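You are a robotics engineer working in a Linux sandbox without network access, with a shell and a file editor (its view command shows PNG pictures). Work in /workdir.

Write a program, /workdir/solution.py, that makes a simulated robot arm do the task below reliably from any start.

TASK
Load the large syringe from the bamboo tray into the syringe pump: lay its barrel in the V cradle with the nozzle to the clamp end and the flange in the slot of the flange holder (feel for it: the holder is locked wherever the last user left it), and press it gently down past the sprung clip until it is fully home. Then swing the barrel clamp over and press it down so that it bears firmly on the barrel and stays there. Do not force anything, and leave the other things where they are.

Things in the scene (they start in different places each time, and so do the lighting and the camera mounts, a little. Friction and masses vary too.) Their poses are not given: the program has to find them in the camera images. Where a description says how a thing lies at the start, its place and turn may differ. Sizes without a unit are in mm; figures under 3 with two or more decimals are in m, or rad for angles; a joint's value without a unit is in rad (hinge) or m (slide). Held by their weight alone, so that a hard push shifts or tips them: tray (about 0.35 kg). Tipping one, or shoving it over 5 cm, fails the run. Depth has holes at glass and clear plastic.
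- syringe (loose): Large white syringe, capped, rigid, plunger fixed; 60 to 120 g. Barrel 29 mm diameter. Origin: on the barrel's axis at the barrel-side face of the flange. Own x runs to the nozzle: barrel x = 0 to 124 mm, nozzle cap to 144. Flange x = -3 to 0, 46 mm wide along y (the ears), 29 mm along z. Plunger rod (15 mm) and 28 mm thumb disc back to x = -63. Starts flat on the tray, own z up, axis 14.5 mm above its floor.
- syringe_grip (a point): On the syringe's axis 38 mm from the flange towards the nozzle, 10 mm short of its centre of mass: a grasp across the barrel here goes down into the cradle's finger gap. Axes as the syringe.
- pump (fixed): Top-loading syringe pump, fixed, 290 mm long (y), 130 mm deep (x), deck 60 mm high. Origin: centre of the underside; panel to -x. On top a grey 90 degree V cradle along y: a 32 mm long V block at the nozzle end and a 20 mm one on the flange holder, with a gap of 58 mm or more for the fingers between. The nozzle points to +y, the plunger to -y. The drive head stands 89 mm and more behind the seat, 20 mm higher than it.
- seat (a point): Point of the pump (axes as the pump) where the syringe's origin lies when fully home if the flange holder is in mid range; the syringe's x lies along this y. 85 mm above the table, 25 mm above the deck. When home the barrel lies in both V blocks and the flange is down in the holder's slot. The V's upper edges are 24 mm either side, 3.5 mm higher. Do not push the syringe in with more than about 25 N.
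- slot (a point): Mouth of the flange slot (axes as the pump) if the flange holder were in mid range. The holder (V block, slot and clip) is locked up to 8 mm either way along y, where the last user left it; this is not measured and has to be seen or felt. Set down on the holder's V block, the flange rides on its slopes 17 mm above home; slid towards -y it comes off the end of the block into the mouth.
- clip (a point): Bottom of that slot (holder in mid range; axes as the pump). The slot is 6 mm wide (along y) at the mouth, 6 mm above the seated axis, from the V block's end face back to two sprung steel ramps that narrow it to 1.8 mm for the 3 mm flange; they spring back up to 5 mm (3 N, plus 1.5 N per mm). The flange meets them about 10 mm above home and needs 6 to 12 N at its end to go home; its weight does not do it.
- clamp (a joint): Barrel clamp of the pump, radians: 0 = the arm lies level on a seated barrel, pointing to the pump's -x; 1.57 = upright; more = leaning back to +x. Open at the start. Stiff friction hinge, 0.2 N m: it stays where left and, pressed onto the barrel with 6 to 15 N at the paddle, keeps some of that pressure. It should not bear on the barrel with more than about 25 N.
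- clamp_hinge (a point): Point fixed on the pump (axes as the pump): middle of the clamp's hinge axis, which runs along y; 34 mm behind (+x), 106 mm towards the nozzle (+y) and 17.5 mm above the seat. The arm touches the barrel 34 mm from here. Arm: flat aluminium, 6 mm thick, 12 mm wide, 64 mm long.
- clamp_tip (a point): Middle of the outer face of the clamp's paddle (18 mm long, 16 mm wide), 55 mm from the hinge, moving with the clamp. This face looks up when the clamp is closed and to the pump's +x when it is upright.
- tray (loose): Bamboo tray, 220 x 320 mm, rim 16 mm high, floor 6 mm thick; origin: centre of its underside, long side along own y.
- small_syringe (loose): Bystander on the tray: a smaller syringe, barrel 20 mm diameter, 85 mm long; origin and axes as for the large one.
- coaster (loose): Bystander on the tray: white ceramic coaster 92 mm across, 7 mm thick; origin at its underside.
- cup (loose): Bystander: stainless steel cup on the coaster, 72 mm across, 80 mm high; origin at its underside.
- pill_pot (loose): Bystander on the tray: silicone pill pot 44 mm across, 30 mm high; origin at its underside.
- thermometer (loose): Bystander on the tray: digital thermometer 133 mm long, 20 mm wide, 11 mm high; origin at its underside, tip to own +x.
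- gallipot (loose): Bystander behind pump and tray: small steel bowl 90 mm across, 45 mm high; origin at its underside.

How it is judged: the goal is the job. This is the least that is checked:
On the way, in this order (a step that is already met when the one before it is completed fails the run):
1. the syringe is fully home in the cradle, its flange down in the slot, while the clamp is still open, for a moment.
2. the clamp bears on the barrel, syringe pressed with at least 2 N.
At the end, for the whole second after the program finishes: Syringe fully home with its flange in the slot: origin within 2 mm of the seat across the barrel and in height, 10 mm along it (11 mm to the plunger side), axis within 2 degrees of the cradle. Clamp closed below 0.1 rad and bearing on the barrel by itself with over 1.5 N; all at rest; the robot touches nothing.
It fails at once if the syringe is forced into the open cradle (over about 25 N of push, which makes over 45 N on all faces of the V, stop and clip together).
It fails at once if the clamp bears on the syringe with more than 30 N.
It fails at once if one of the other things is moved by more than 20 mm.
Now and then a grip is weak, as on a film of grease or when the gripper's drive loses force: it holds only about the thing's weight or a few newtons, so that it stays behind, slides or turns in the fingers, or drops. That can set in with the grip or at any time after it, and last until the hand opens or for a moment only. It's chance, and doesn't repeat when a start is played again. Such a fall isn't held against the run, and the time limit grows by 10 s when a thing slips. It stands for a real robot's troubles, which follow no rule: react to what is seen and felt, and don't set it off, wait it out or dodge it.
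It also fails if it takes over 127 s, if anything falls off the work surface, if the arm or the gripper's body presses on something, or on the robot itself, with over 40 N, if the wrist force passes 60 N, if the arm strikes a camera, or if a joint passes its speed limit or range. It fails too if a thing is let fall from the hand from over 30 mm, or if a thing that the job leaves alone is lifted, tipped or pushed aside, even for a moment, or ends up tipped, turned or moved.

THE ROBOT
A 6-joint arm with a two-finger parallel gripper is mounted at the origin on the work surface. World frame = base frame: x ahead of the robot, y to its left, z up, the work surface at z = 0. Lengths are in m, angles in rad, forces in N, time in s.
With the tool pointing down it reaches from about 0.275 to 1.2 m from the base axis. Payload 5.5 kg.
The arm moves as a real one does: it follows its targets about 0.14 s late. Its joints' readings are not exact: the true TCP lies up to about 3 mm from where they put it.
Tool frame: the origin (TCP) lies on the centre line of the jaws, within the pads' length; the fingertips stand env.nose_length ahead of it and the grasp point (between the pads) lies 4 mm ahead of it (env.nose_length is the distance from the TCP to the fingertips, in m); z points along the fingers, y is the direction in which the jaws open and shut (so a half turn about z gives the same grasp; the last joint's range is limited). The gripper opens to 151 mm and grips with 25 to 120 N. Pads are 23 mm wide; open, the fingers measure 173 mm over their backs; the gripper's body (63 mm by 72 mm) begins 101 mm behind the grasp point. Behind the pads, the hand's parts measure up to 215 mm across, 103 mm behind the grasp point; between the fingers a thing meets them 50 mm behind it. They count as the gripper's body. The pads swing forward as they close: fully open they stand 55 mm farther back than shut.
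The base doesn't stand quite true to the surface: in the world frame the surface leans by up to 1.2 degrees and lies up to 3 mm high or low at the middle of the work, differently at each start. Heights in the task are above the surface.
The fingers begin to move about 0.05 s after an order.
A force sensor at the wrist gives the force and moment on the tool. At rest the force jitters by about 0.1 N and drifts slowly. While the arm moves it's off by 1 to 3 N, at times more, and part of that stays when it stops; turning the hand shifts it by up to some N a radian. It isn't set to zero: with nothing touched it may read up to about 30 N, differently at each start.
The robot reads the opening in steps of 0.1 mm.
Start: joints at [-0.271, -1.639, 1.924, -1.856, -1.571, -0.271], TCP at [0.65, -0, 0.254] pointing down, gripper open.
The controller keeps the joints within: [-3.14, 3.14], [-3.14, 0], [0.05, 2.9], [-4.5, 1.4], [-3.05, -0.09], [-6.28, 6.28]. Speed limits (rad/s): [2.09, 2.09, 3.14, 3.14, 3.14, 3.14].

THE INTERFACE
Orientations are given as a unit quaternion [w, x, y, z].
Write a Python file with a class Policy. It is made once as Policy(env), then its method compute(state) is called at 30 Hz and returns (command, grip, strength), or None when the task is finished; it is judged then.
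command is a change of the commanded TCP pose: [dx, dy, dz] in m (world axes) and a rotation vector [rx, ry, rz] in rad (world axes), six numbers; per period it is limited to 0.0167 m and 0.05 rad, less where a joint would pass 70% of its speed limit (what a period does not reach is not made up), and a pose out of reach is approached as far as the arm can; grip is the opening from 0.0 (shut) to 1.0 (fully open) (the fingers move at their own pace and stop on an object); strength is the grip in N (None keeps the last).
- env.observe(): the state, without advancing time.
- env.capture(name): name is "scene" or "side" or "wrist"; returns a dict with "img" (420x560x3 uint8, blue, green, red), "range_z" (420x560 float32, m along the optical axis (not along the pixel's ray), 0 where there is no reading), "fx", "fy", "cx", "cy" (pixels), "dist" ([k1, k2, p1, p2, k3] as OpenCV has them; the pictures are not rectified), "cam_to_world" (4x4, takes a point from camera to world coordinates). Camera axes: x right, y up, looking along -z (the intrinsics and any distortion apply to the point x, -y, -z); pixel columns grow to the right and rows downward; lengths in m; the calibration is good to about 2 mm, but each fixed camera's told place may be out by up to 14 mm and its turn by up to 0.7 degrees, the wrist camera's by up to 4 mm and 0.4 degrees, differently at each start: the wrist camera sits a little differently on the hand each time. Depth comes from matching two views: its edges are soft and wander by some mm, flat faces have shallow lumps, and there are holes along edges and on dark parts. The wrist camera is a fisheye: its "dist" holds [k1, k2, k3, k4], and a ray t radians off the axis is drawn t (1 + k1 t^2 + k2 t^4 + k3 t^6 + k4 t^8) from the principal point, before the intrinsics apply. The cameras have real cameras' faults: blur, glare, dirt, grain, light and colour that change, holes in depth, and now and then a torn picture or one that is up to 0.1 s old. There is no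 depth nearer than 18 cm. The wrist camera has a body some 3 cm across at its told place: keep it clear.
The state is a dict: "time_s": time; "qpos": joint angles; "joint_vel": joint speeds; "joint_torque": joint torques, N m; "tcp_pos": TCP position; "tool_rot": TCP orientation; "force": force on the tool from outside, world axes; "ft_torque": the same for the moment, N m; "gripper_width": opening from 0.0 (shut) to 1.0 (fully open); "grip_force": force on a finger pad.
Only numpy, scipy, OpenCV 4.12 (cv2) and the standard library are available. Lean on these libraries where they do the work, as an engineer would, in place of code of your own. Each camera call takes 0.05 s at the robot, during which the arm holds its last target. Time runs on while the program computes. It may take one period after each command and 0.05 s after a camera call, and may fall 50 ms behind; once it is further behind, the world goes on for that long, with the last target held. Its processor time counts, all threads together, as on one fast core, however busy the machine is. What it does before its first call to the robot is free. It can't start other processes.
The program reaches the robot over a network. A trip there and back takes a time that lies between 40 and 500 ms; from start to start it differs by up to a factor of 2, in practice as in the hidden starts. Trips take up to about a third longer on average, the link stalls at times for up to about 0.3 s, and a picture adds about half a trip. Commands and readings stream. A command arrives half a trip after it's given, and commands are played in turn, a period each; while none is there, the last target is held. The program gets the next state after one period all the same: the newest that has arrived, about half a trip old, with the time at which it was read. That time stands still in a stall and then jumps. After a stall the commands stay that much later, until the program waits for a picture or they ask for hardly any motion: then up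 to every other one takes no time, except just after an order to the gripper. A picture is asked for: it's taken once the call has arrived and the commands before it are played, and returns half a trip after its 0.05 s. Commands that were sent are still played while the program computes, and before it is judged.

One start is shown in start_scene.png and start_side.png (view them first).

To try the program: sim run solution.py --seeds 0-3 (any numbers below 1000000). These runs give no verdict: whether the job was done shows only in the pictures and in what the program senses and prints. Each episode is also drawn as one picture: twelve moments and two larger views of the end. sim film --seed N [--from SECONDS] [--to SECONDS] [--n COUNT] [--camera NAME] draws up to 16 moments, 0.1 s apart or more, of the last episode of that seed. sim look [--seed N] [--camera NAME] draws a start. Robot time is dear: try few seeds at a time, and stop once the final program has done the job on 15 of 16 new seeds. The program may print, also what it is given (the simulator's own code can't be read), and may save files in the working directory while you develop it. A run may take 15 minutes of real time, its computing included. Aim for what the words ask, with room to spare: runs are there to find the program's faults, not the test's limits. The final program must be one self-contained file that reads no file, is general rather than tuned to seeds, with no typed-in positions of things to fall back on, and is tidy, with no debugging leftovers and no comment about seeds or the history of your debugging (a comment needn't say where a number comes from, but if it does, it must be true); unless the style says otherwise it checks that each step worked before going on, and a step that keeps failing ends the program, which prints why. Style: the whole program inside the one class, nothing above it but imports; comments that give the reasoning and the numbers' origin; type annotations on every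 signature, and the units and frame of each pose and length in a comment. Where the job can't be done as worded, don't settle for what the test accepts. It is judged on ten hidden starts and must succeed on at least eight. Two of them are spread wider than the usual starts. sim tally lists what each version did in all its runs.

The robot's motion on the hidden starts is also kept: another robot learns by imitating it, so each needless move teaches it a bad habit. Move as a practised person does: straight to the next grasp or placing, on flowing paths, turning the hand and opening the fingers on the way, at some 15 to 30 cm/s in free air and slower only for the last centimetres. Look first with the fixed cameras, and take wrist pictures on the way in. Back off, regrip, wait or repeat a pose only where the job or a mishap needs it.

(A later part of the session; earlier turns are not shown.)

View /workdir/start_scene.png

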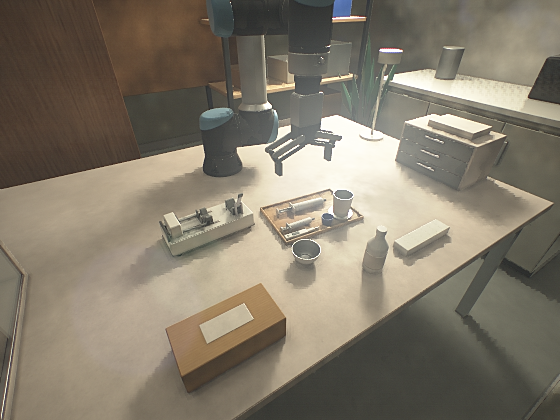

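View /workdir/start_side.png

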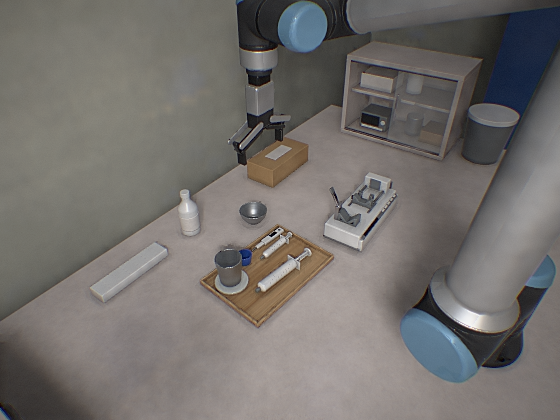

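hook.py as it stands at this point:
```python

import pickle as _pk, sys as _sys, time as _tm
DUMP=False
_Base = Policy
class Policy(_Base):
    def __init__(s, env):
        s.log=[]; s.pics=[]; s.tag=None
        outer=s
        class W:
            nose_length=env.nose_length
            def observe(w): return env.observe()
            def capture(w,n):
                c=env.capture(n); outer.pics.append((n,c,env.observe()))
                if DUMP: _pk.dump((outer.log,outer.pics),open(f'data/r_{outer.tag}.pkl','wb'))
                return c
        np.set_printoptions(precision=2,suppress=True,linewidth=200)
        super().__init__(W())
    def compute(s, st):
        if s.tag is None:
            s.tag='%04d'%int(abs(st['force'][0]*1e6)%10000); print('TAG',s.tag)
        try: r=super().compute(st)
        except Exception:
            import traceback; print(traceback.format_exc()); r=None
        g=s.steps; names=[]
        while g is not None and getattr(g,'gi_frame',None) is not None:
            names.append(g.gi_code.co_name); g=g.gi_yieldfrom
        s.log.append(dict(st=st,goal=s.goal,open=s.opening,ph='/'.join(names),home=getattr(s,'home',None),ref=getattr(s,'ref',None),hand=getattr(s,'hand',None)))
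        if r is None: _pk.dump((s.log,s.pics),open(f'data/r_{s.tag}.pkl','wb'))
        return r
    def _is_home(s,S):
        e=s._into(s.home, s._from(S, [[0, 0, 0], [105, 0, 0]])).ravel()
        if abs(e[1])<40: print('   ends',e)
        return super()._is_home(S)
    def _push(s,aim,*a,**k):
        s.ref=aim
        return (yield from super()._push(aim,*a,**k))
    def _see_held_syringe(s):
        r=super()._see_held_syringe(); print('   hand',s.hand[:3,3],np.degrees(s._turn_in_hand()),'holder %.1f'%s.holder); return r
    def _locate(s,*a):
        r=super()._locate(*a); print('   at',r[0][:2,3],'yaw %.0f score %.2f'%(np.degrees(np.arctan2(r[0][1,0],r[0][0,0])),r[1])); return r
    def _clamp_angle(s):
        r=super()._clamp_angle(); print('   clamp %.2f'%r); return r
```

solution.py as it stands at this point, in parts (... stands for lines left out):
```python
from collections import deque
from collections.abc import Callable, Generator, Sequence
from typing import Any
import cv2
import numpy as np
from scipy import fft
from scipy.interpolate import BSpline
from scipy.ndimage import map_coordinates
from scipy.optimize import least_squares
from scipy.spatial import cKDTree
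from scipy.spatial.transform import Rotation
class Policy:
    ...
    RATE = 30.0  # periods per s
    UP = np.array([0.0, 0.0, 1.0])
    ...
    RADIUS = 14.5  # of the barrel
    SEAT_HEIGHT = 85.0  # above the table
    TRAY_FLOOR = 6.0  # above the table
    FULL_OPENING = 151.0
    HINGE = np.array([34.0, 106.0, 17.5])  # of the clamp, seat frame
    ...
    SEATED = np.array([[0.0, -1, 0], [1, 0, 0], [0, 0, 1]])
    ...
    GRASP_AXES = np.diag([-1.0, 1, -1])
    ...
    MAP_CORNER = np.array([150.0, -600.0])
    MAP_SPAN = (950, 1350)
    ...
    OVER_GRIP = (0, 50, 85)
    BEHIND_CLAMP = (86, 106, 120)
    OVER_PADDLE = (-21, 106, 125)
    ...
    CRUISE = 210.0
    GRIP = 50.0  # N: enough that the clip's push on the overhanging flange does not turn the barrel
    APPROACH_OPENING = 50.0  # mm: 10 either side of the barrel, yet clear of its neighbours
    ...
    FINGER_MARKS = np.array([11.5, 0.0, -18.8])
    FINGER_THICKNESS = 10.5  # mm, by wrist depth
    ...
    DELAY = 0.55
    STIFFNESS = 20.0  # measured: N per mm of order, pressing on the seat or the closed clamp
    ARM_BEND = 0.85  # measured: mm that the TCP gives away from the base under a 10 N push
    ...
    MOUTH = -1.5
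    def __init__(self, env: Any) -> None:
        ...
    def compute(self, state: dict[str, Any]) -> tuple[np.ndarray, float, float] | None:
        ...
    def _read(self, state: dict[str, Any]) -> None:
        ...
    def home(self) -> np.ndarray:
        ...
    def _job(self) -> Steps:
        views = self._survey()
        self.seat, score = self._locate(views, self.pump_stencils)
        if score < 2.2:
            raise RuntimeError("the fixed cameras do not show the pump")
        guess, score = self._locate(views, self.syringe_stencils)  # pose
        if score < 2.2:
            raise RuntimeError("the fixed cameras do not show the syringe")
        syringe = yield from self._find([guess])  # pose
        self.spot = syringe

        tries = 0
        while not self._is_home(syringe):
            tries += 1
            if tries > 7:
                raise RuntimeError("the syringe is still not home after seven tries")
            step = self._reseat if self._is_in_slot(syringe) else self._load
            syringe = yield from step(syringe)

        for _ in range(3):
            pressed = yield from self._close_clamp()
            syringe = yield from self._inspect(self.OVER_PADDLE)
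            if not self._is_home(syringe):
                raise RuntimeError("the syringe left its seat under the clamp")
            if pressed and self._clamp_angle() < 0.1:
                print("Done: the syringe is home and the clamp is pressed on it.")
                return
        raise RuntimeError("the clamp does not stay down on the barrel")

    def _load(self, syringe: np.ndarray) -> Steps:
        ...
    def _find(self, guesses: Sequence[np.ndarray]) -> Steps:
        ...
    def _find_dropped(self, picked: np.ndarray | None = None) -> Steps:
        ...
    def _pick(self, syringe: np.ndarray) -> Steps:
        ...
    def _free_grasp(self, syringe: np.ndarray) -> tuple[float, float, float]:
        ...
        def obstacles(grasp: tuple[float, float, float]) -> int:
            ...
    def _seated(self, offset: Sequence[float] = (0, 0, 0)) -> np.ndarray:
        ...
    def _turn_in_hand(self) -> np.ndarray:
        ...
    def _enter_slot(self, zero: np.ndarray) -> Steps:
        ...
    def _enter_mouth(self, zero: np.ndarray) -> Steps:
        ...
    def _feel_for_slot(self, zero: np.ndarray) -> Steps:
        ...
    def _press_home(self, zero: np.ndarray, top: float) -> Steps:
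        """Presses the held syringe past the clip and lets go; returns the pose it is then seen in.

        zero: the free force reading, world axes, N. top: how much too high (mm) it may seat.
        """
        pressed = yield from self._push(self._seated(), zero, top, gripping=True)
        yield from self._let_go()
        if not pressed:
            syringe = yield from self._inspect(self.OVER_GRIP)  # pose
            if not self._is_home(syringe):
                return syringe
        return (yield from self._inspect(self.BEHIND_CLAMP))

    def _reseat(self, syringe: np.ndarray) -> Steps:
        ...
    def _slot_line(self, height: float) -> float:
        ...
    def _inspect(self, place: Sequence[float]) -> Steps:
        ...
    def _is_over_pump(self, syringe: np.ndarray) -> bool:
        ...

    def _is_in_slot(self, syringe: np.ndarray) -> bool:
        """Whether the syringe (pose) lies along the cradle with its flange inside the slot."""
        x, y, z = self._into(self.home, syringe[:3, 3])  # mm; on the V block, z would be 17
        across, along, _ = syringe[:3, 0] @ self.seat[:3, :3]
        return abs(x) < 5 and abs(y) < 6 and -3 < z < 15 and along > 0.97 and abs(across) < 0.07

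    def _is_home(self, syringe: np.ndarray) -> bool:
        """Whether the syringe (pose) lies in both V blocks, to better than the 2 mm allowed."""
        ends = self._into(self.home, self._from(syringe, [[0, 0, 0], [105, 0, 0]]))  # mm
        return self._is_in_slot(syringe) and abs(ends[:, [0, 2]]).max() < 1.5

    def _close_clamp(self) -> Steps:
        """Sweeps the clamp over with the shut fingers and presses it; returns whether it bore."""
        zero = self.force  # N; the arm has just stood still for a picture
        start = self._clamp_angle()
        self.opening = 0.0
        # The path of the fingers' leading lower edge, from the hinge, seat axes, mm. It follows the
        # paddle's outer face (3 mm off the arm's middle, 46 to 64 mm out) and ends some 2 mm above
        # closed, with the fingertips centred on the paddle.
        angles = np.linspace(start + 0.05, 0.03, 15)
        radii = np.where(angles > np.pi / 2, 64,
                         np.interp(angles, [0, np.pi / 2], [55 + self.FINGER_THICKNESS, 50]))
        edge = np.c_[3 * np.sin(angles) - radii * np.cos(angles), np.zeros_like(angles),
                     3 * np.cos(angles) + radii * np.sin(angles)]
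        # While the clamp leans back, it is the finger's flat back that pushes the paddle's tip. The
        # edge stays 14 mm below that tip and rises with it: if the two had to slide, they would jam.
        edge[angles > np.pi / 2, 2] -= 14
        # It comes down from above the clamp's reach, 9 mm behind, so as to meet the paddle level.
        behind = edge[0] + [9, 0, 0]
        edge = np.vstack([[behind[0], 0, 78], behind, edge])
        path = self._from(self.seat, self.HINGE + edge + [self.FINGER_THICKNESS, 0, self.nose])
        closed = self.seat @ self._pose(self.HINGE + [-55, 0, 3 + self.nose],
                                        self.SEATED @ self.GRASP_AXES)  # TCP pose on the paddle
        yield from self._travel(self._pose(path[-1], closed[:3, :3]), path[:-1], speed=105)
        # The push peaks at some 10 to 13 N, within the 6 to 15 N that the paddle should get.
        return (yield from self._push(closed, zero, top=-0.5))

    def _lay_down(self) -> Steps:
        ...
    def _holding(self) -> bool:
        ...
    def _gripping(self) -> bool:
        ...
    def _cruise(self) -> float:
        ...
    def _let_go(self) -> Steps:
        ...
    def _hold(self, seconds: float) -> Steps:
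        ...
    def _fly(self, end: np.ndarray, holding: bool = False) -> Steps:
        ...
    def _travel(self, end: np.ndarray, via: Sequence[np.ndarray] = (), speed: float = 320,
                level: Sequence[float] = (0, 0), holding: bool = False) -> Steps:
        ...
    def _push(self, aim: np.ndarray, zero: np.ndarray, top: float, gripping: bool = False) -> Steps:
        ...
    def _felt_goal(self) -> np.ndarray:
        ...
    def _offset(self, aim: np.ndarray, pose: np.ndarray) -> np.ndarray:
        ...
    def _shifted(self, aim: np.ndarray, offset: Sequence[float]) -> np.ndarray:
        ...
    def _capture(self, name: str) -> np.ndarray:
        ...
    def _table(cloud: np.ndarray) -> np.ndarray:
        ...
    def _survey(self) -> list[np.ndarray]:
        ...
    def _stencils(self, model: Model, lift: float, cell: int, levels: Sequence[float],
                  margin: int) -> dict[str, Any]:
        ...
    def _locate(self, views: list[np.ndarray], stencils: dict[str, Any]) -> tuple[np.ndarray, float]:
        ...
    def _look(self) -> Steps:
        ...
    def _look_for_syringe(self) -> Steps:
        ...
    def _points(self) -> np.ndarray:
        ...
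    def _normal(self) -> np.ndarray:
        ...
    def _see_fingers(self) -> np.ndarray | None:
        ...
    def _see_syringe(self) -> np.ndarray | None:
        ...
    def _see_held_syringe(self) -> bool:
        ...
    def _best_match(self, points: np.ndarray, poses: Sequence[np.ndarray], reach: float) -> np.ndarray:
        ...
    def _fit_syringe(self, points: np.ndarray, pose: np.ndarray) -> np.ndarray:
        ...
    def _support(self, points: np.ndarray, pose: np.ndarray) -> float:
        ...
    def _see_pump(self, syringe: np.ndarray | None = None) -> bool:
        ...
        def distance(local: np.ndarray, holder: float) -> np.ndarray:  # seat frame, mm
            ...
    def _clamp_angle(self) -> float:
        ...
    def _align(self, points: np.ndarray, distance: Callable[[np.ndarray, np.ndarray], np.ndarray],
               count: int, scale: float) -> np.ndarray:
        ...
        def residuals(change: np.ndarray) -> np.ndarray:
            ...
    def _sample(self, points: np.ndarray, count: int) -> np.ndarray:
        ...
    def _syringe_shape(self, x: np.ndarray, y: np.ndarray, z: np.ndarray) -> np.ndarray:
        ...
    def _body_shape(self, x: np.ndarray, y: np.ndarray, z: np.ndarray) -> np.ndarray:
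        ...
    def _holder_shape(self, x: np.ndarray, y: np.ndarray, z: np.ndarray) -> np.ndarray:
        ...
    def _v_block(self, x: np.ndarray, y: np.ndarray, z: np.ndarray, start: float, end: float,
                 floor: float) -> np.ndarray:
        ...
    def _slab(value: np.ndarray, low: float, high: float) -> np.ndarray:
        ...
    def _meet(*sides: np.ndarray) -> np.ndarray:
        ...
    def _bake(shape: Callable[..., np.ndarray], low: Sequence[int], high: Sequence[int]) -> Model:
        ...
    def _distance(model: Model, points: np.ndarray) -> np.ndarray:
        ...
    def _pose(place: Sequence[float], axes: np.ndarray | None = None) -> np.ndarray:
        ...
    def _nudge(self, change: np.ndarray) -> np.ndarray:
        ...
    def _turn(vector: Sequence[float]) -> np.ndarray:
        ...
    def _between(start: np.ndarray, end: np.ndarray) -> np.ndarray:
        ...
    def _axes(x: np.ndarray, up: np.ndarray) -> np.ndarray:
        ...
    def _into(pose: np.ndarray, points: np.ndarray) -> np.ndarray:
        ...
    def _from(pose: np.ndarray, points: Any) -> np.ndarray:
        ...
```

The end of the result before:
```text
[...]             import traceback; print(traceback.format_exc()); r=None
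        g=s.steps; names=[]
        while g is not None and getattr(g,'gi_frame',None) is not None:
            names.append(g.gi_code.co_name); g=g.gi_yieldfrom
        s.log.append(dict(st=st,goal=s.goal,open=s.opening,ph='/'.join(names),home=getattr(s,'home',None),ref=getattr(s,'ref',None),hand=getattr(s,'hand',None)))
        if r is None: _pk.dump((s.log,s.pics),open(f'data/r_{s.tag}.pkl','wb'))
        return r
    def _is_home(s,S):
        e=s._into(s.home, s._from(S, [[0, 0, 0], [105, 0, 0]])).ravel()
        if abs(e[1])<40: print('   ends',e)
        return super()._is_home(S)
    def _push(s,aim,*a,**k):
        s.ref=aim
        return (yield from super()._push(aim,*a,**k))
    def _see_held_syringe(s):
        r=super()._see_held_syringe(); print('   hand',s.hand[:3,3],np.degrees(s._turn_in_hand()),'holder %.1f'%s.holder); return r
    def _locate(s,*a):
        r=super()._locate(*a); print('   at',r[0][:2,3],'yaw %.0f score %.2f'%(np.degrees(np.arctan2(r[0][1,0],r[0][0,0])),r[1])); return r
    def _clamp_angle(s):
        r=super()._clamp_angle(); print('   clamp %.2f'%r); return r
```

```bash
cd /workdir && sim film --seed 200 --from 11 --to 24 --n 16 --camera wrist; cat solution.py hook.py > dev.py; sim run dev.py --seeds 200 | tee o.txt; cat tr.py pv.py
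```

```text
picture: /workdir/pics/part_4_200.png
seed 200: ran (26.07 s, 1.04 s of it while the program computed)
  peaks (forces smoothed over 0.04 s; joint_speed as a share of its limit): {'wrist_N': 12.62, 'joint_speed': 0.35}
  printed:
    TAG 9021
       at [408. 327.] yaw -12 score 3.45
       at [ 565.  -172.5] yaw 85 score 3.45
       hand [38.41  0.43 13.32] [ 0.37 -0.24 -0.45] holder 7.4
       ends [  0.42   0.45   0.79   0.34 105.45   0.73]
       clamp 1.82
       ends [  0.21   0.26   0.68  -0.49 105.25   0.3 ]
       clamp 0.00
    Done: the syringe is home and the clamp is pressed on it.
seed 200 drawn, picture: /workdir/pics/film_50_200.png
1 run
from lib import *
import sys
np.set_printoptions(precision=1,suppress=True,linewidth=200,floatmode='fixed',sign=' ')
log,pics=pickle.load(open(f'data/r_{sys.argv[1]}.pkl','rb'))
t0,t1,step=float(sys.argv[2]),float(sys.argv[3]),int(sys.argv[4]);z=None
for l in log[::step]:
    st=l['st']
    if not t0<=st['time_s']<=t1: continue
    if z is None: z=st['force'];zt=st['ft_torque']
    H=l['home'][:3,:3] if l['home'] is not None else np.eye(3);o=l['ref'][:3,3] if l['ref'] is not None else 0
    print('%.2f'%st['time_s'],(l['goal'][:3,3]-o)@H,(st['tcp_pos']*1000-o)@H,'F',(st['force']-z)@H,'w%.1f g%.0f'%(st['gripper_width']*151,st['grip_force']),l['ph'][5:])
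from lib import *
import sys
r=[]
for tag in sys.argv[1:]:
  log,pics=pickle.load(open(f'data/r_{tag}.pkl','rb'));q=[]
  for n,c,st in pics:
    if n!='wrist': continue
    P,m=cloud(c)
    z=cv2.applyColorMap(np.clip((P[...,2])/0.22*255,0,255).astype(np.uint8),cv2.COLORMAP_TURBO);z[~m]=0
    q.append(np.vstack([c['img'][:300,80:480],z[:300,80:480]]))
  r.append(np.hstack(q))
W=max(a.shape[1] for a in r)
cv2.imwrite('a.png',np.vstack([np.pad(a,((0,0),(0,W-a.shape[1]),(0,0))) for a in r]))
```

View /workdir/pics/part_4_200.png

```bash
cd /workdir && sed -n 778,798p solution.py; ls data | wc -l; cat lib.py; ls *.py; python3 pv.py 9021
```

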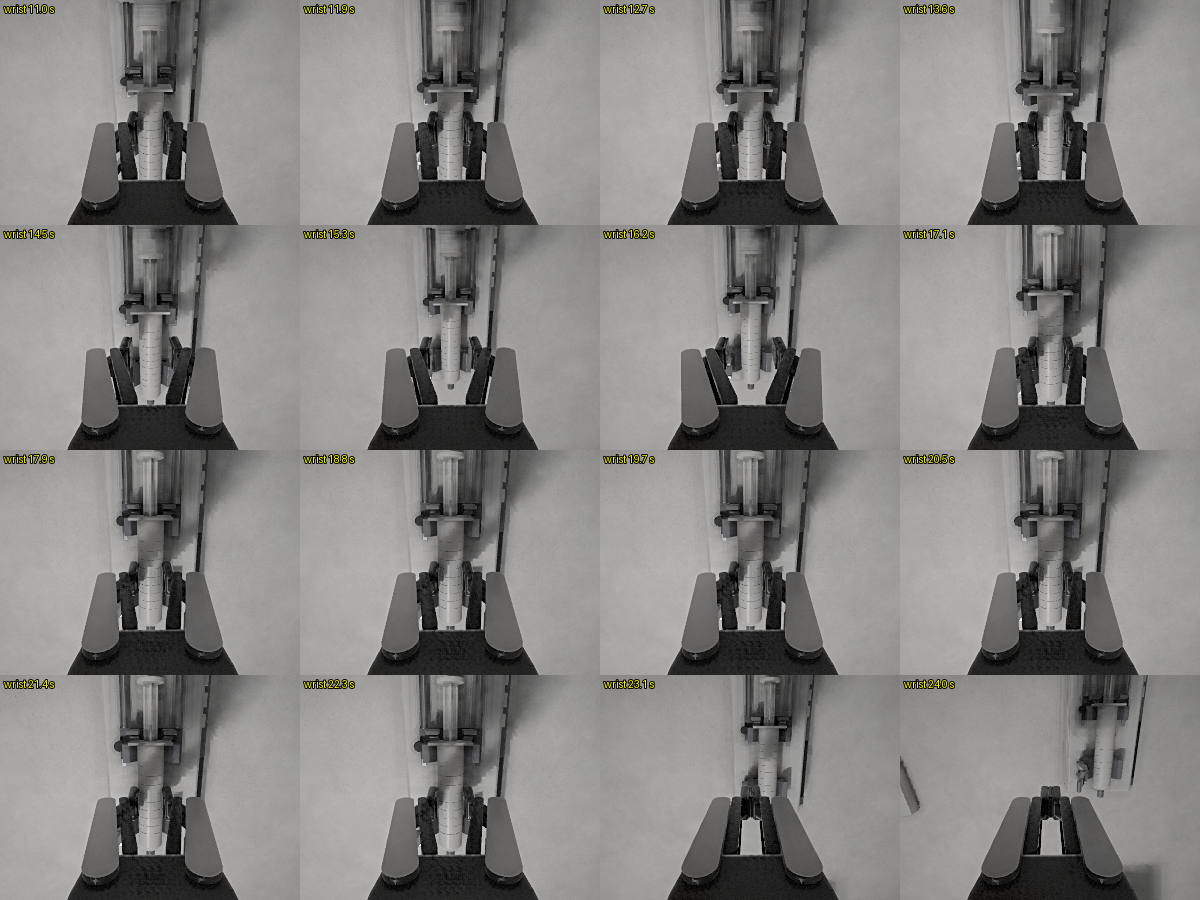

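```text
            # The flange and plunger settle which way it points and where along the line it lies.
            options = [self._pose(centre - back * way, self._axes(way, self._normal()))
                       for way in (axis, -axis) for back in np.arange(0, 124, 1.5)]
            pose = self._fit_syringe(near, self._best_match(self._sample(near, 1500), options, 2.5))
            # The pump's rounded edges can pass for a barrel, but their axis lies inside the pump.
            middle = self._into(self.seat, self._from(pose, [[60, 0, 0]]))  # seat frame, mm
            clear = self._distance(self.body_model, middle)[0] > 5
            if clear and self._support(near, pose) > 1800:  # a whole one shows some 5000 mm^2
                return pose
            votes = votes[~on]
            if len(votes) < 30:
                break
        return None

    def _see_held_syringe(self) -> bool:
        """Measures the grip, which may have slid or turned; returns whether the picture shows it."""
        points = self._points()
        x, y, z = self._into(self.tcp, points).T  # tool frame, mm
        fingers = (abs(x) < 24) & (abs(y) > 11) & (z < 30)
        points = points[(abs(x) < 130) & (abs(y) < 26) & (z < 85) & ~fingers]
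        if len(points) < 200:
24
import numpy as np, cv2, pickle
def rays(c, fish):
    u,v=np.meshgrid(np.arange(560.),np.arange(420.))
    p=np.stack([u,v],-1).reshape(-1,1,2)
    K=np.array([[c['fx'],0,c['cx']],[0,c['fy'],c['cy']],[0,0,1]])
    n=cv2.fisheye.undistortPoints(p,K,np.array(c['dist'])) if fish else cv2.undistortPoints(p,K,np.array(c['dist']))
    n=n.reshape(420,560,2)
    return np.dstack([n[...,0],-n[...,1],-np.ones((420,560))])
def cloud(c):
    r=rays(c,len(c['dist'])==4)*c['range_z'][...,None]
    T=c['cam_to_world']
    return r@T[:3,:3].T+T[:3,3], c['range_z']>0
def top(P,col,x0,x1,y0,y1,res,zr=(0,0.12),rad=1):
    H=int((x1-x0)/res);W=int((y1-y0)/res)
    i=((x1-P[:,0])/res).astype(int);j=((y1-P[:,1])/res).astype(int)
    o=np.argsort(P[:,2]);i,j,P,col=i[o],j[o],P[o],col[o]
    m=(i>=rad)&(i<H-rad)&(j>=rad)&(j<W-rad)&(P[:,2]<0.16)
    a=np.zeros((H,W,3),np.uint8);b=a.copy()
    hz=cv2.applyColorMap(np.clip((P[:,2]-zr[0])/(zr[1]-zr[0])*255,0,255).astype(np.uint8)[:,None],cv2.COLORMAP_TURBO)[:,0]
    for di in range(-rad,rad+1):
      for dj in range(-rad,rad+1):
        a[i[m]+di,j[m]+dj]=col[m];b[i[m]+di,j[m]+dj]=hz[m]
    return a,b
def plane(P):
    m=(P[:,0]>0.25)&(P[:,0]<0.95)&(abs(P[:,1])<0.55)&(abs(P[:,2])<0.04)
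    Q=P[m][::7];A=np.c_[Q[:,:2],np.ones(len(Q))]
    k=np.ones(len(Q),bool)
    for t in (0.02,0.012,0.008,0.005,0.004,0.004):
        c=np.linalg.lstsq(A[k],Q[k,2],rcond=None)[0];k=abs(A@c-Q[:,2])<t
    return c
def scat(xy,xr,yr,s=6,title='',col=(0,0,0),im=None,grid=10):
    W=int((xr[1]-xr[0])*s);H=int((yr[1]-yr[0])*s)
    if im is None:
        im=np.full((H,W,3),255,np.uint8)
        for t in range(int(np.ceil(xr[0]/grid))*grid,int(xr[1]),grid):
            j=int((t-xr[0])*s);cv2.line(im,(j,0),(j,H),(220,220,220));cv2.putText(im,str(t),(j,H-3),0,0.35,(200,0,0))
        for t in range(int(np.ceil(yr[0]/grid))*grid,int(yr[1]),grid):
            j=int((yr[1]-t)*s);cv2.line(im,(0,j),(W,j),(220,220,220));cv2.putText(im,str(t),(0,j),0,0.35,(200,0,0))
        cv2.putText(im,title,(30,14),0,0.45,(0,0,200))
    j=((xy[:,0]-xr[0])*s).astype(int);i=((yr[1]-xy[:,1])*s).astype(int);m=(i>=0)&(i<H)&(j>=0)&(j<W)
    im[i[m],j[m]]=col
    return im
core.py
dev.py
dev2.py
drop.py
hook.py
lib.py
miss.py
miss2.py
pk.py
probe0.py
probe1.py
pv.py
solution.py
t0.py
t1.py
t2.py
t3.py
t4.py
t5.py
t6.py
tilt.py
tr.py
v0.py
v1.py
v2.py
v3.py
v4.py
```

```bash
cd /workdir && python3 -c "
import cv2,numpy as np
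a=[cv2.resize(cv2.imread(f'pics/film_{n}_200.png')[675:935,180:420],None,fx=2.6,fy=2.6,interpolation=cv2.INTER_CUBIC) for n in (49,50)]
cv2.imwrite('b.png',np.hstack(a))"
cat > fa.py <<'E'
import pickle,glob,numpy as np,sys,os
from solution import Policy
np.set_printoptions(precision=1,suppress=True,linewidth=200)
class E:
    nose_length=0.0
    def capture(s,n): return s.c
    def observe(s): return s.st
e=E();p=Policy(e)
def run(g):
    try:
        while True: next(g)
    except StopIteration as x: return x.value
for f in sorted(glob.glob('data/r_*.pkl'),key=os.path.getmtime):
    log,pics=pickle.load(open(f,'rb'))
    W=[(c,st) for n,c,st in pics if n=='wrist']
    if len(W)<4 or log[-1]['home'] is None: continue
    p.rays={};p.camera_error=None;e.c,e.st=W[0];p._read(e.st);p.goal=p.tcp
    try: run(p._look())
    except RuntimeError: continue
    for k in (-2,-1):
        e.c,e.st=W[k];p._read(e.st);p.goal=p.tcp
        R=[];bad=0
        for r in range(12):
            p.rng=np.random.default_rng(r);p.seat=log[-1]['home'].copy();p.holder=0
            h=int(0)
            # recover seat from home by a first fit
            S=run(p._look_for_syringe())
            if S is None: R.append([np.nan]*6);bad+=1;continue
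            R.append(p._into(p.home,p._from(S,[[0,0,0],[105,0,0]])).ravel());bad+=not p._is_home(S)
        R=np.array(R);print(f[7:11],k,'bad',bad,np.nanmin(R,0),np.nanmax(R,0))
E
python3 fa.py 2>&1 | tail -60
```

View /workdir/b.png

```text
2325 -2 bad 0 [ -0.3  -1.2   0.1  -0.2 103.8  -0.1] [  0.    0.7   0.2  -0.  105.7   0.3]
2325 -1 bad 0 [ -0.5  -0.    0.1  -1.1 105.    0.4] [ -0.3   2.2   0.3  -0.5 107.2   0.6]
8950 -2 bad 0 [  0.1  -1.5   0.1   0.  103.5   0.1] [  0.4  -0.3   0.3   0.3 104.7   0.3]
8950 -1 bad 0 [ -0.3   0.8   0.1  -0.5 105.8  -0.2] [ -0.1   2.6   0.3  -0.3 107.6   0.4]
7645 -2 bad 0 [ -0.4  -1.    0.2  -0.3 104.   -0.1] [ -0.2  -0.    0.4   0.  105.    0.2]
7645 -1 bad 0 [ -0.5  -0.3   0.2  -0.7 104.7   0.4] [ -0.3   1.2   0.3  -0.1 106.2   0.7]
0013 -2 bad 0 [ -0.1  -0.8   0.3  -0.2 104.2   0.1] [  0.    0.4   0.5   0.  105.4   0.4]
0013 -1 bad 0 [ -0.9  -2.3   0.2  -0.3 102.7   0.1] [ -0.7  -0.1   0.3   0.3 104.9   0.5]
5261 -2 bad 0 [ -0.2  -2.3   0.1  -0.2 102.7  -0.2] [  0.1   0.9   0.3  -0.  105.9   0. ]
5261 -1 bad 0 [ -0.5  -2.8   0.   -0.7 102.2   0.2] [ -0.3   0.6   0.3  -0.2 105.6   0.5]
7462 -2 bad 0 [ -0.2  -1.1   0.3   0.1 103.9   0.2] [  0.1   1.    0.4   0.3 106.    0.5]
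7462 -1 bad 0 [  0.3  -0.1   0.3  -0.5 104.9   0. ] [  0.6   0.8   0.5  -0.  105.8   0.5]
1720 -2 bad 0 [ -0.1  -2.4   0.3  -0.3 102.6   0.1] [  0.2  -0.1   0.5  -0.  104.9   0.5]
1720 -1 bad 0 [ -0.5  -1.5   0.2  -0.8 103.5   0.3] [ -0.1   1.    0.4  -0.3 106.    0.7]
1207 -2 bad 0 [ -0.   -0.2   0.1  -0.3 104.8  -0.2] [  0.2   0.6   0.3  -0.  105.6   0. ]
1207 -1 bad 0 [ -0.4  -1.   -0.1  -0.7 104.   -0.2] [ -0.2   0.9   0.1  -0.3 105.9   0.4]
2296 -2 bad 0 [ -0.2   0.2  -0.1  -0.3 105.2  -0.2] [  0.1   0.8   0.1  -0.1 105.8   0.1]
2296 -1 bad 0 [ -0.7  -0.2  -0.1  -0.9 104.8  -0. ] [ -0.5   1.6   0.2  -0.6 106.6   0.5]
6751 -2 bad 0 [  0.   -0.8  -0.   -0.4 104.2  -0.2] [  0.3   0.6   0.1  -0.1 105.6   0.1]
6751 -1 bad 0 [ -0.3  -0.6   0.1  -1.  104.4  -0.2] [  0.    0.8   0.3  -0.6 105.8   0.3]
9810 -2 bad 0 [ -0.2  -0.3   0.4  -0.7 104.7  -0.1] [  0.1   1.5   0.6  -0.5 106.5   0.2]
9810 -1 bad 0 [ -0.7   0.5   0.1  -0.8 105.5  -0.1] [ -0.4   3.    0.3  -0.1 108.    0.3]
6269 -2 bad 0 [ -0.1  -0.3   0.1  -0.1 104.7  -0.2] [  0.1   0.2   0.3   0.2 105.2   0.2]
6269 -1 bad 0 [ -0.6   0.1   0.2  -1.  105.1   0.4] [ -0.4   1.3   0.4  -0.6 106.3   0.6]
6002 -2 bad 0 [ -0.4  -0.    0.2  -0.2 105.   -0. ] [ -0.2   1.3   0.4   0.1 106.3   0.2]
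6002 -1 bad 0 [ -0.6  -0.1   0.2  -0.7 104.9   0.4] [ -0.4   1.3   0.4  -0.4 106.3   0.6]
2671 -2 bad 0 [ -0.1  -0.2  -0.   -0.1 104.8  -0.4] [  0.1   0.6   0.1   0.  105.6  -0.1]
2671 -1 bad 0 [ -0.8  -3.2   0.   -0.6 101.8  -0.3] [ -0.5  -1.2   0.2  -0.  103.8   0.3]
5812 -2 bad 0 [ -0.1  -0.3   0.   -0.2 104.7   0.1] [ -0.    0.9   0.2   0.1 105.9   0.4]
5812 -1 bad 0 [ -0.3  -0.8   0.2  -0.7 104.2   0.1] [  0.    2.1   0.4  -0.3 107.1   0.5]
3680 -2 bad 0 [  0.1  -1.1   0.2   0.  103.9   0. ] [  0.4   1.2   0.4   0.2 106.2   0.4]
3680 -1 bad 1 [-0.4 -7.5  0.4 -0.7 97.5  0.1] [ -0.1   0.6   0.8  -0.2 105.6   0.5]
9021 -2 bad 0 [  0.4  -0.2   0.8   0.2 104.8   0.6] [  0.7   0.5   0.9   0.5 105.5   1. ]
9021 -1 bad 0 [  0.   -1.2   0.7  -0.7 103.8   0.1] [  0.4   1.2   0.9  -0.4 106.2   0.6]
```

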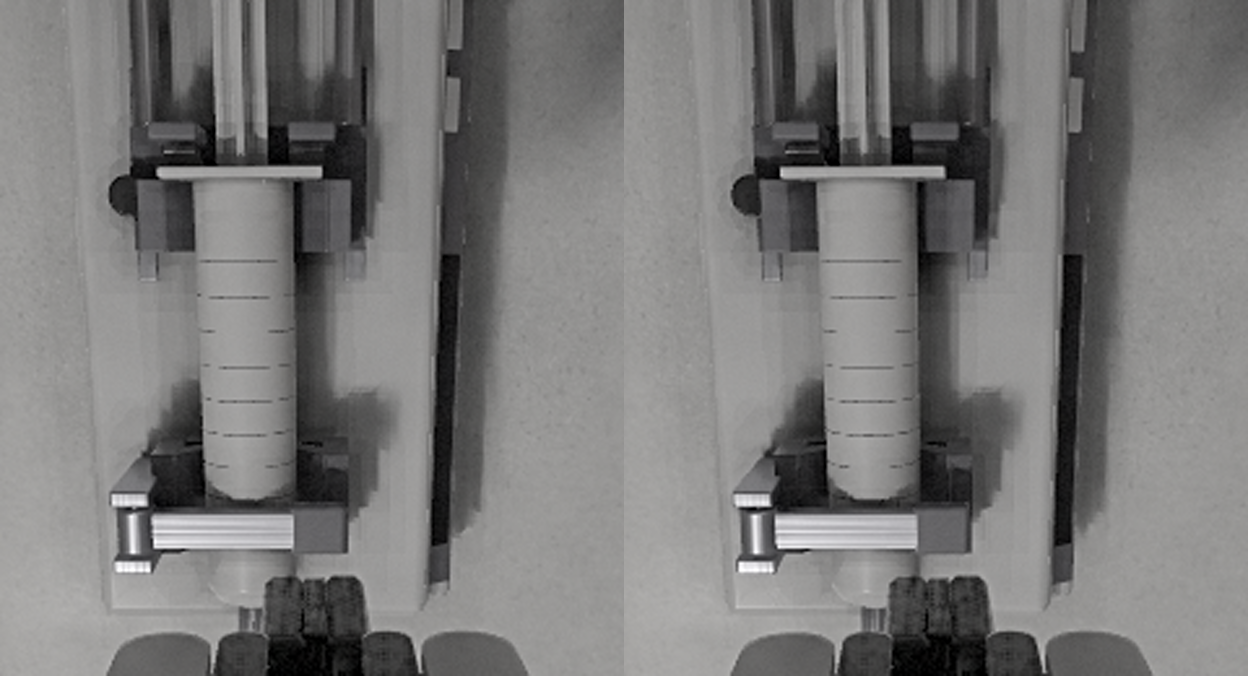

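```bash
cd /workdir && python3 - <<'E'
s=open('solution.py').read()
old=s[s.index('    def _is_home('):s.index('    def _close_clamp(')]
new='''    def _is_home(self, syringe: np.ndarray, limit: float = 1.5) -> bool:
        """Whether the syringe (pose) lies in both V blocks to within `limit` mm; 2 are allowed."""
        ends = self._into(self.home, self._from(syringe, [[0, 0, 0], [105, 0, 0]]))  # mm
        # Along the barrel the fit may be some mm out. But this low, the V block and the clip's
        # posts leave the flange no place within 12 mm but the slot.
        return bool((abs(ends - [[0, 0, 0], [0, 105, 0]]) < [limit, 12, limit]).all())

'''
s=s.replace(old,new)
a='''            if not self._is_home(syringe):
                raise RuntimeError("the syringe left'''
assert a in s
s=s.replace(a,'''            if not self._is_home(syringe, limit=2):  # the clamp now hides part of the barrel
                raise RuntimeError("the syringe left''')
open('solution.py','w').write(s)
h=open('hook.py').read().replace("def _is_home(s,S):","def _is_home(s,S,**k):").replace("super()._is_home(S)","super()._is_home(S,**k)")
open('hook.py','w').write(h)
E
python3 fa.py | awk '{print $4}' | sort | uniq -c; sim run solution.py --seeds 208-215 2>&1 | tee o208.txt
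```

```text
     34 0
seed 208: ran (30.83 s, 0.92 s of it while the program computed)
  peaks (forces smoothed over 0.04 s; joint_speed as a share of its limit): {'wrist_N': 11.68, 'joint_speed': 0.31}
  printed:
    The syringe slipped out of the hand.
    Done: the syringe is home and the clamp is pressed on it.
seed 209: ran (26.32 s, 0.86 s of it while the program computed)
  peaks (forces smoothed over 0.04 s; joint_speed as a share of its limit): {'wrist_N': 11.96, 'joint_speed': 0.56}
  printed:
    Done: the syringe is home and the clamp is pressed on it.
seed 210: ran (25.62 s, 0.93 s of it while the program computed)
  peaks (forces smoothed over 0.04 s; joint_speed as a share of its limit): {'wrist_N': 11.92, 'joint_speed': 0.57}
  printed:
    Done: the syringe is home and the clamp is pressed on it.
seed 211: ran (25.11 s, 0.92 s of it while the program computed)
  peaks (forces smoothed over 0.04 s; joint_speed as a share of its limit): {'wrist_N': 21.52, 'joint_speed': 0.38}
  printed:
    The syringe slipped out of the hand.
    Done: the syringe is home and the clamp is pressed on it.
seed 212: ran (22.92 s, 0.92 s of it while the program computed)
  peaks (forces smoothed over 0.04 s; joint_speed as a share of its limit): {'wrist_N': 11.52, 'joint_speed': 0.47}
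  printed:
    Done: the syringe is home and the clamp is pressed on it.
seed 213: ran (27.12 s, 0.92 s of it while the program computed)
  peaks (forces smoothed over 0.04 s; joint_speed as a share of its limit): {'wrist_N': 12.6, 'joint_speed': 0.55}
  printed:
    Done: the syringe is home and the clamp is pressed on it.
seed 214: ran (26.98 s, 1.0 s of it while the program computed)
  peaks (forces smoothed over 0.04 s; joint_speed as a share of its limit): {'wrist_N': 13.93, 'joint_speed': 0.63}
  printed:
    Done: the syringe is home and the clamp is pressed on it.
seed 215: ran (24.09 s, 0.88 s of it while the program computed)
  peaks (forces smoothed over 0.04 s; joint_speed as a share of its limit): {'wrist_N': 15.58, 'joint_speed': 0.29}
  printed:
    Done: the syringe is home and the clamp is pressed on it.
seed 208 drawn, picture: /workdir/pics/film_58_208.png
seed 209 drawn, picture: /workdir/pics/film_58_209.png
seed 210 drawn, picture: /workdir/pics/film_58_210.png
seed 211 drawn, picture: /workdir/pics/film_58_211.png
seed 212 drawn, picture: /workdir/pics/film_58_212.png
seed 213 drawn, picture: /workdir/pics/film_58_213.png
seed 214 drawn, picture: /workdir/pics/film_58_214.png
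seed 215 drawn, picture: /workdir/pics/film_58_215.png
8 run
```

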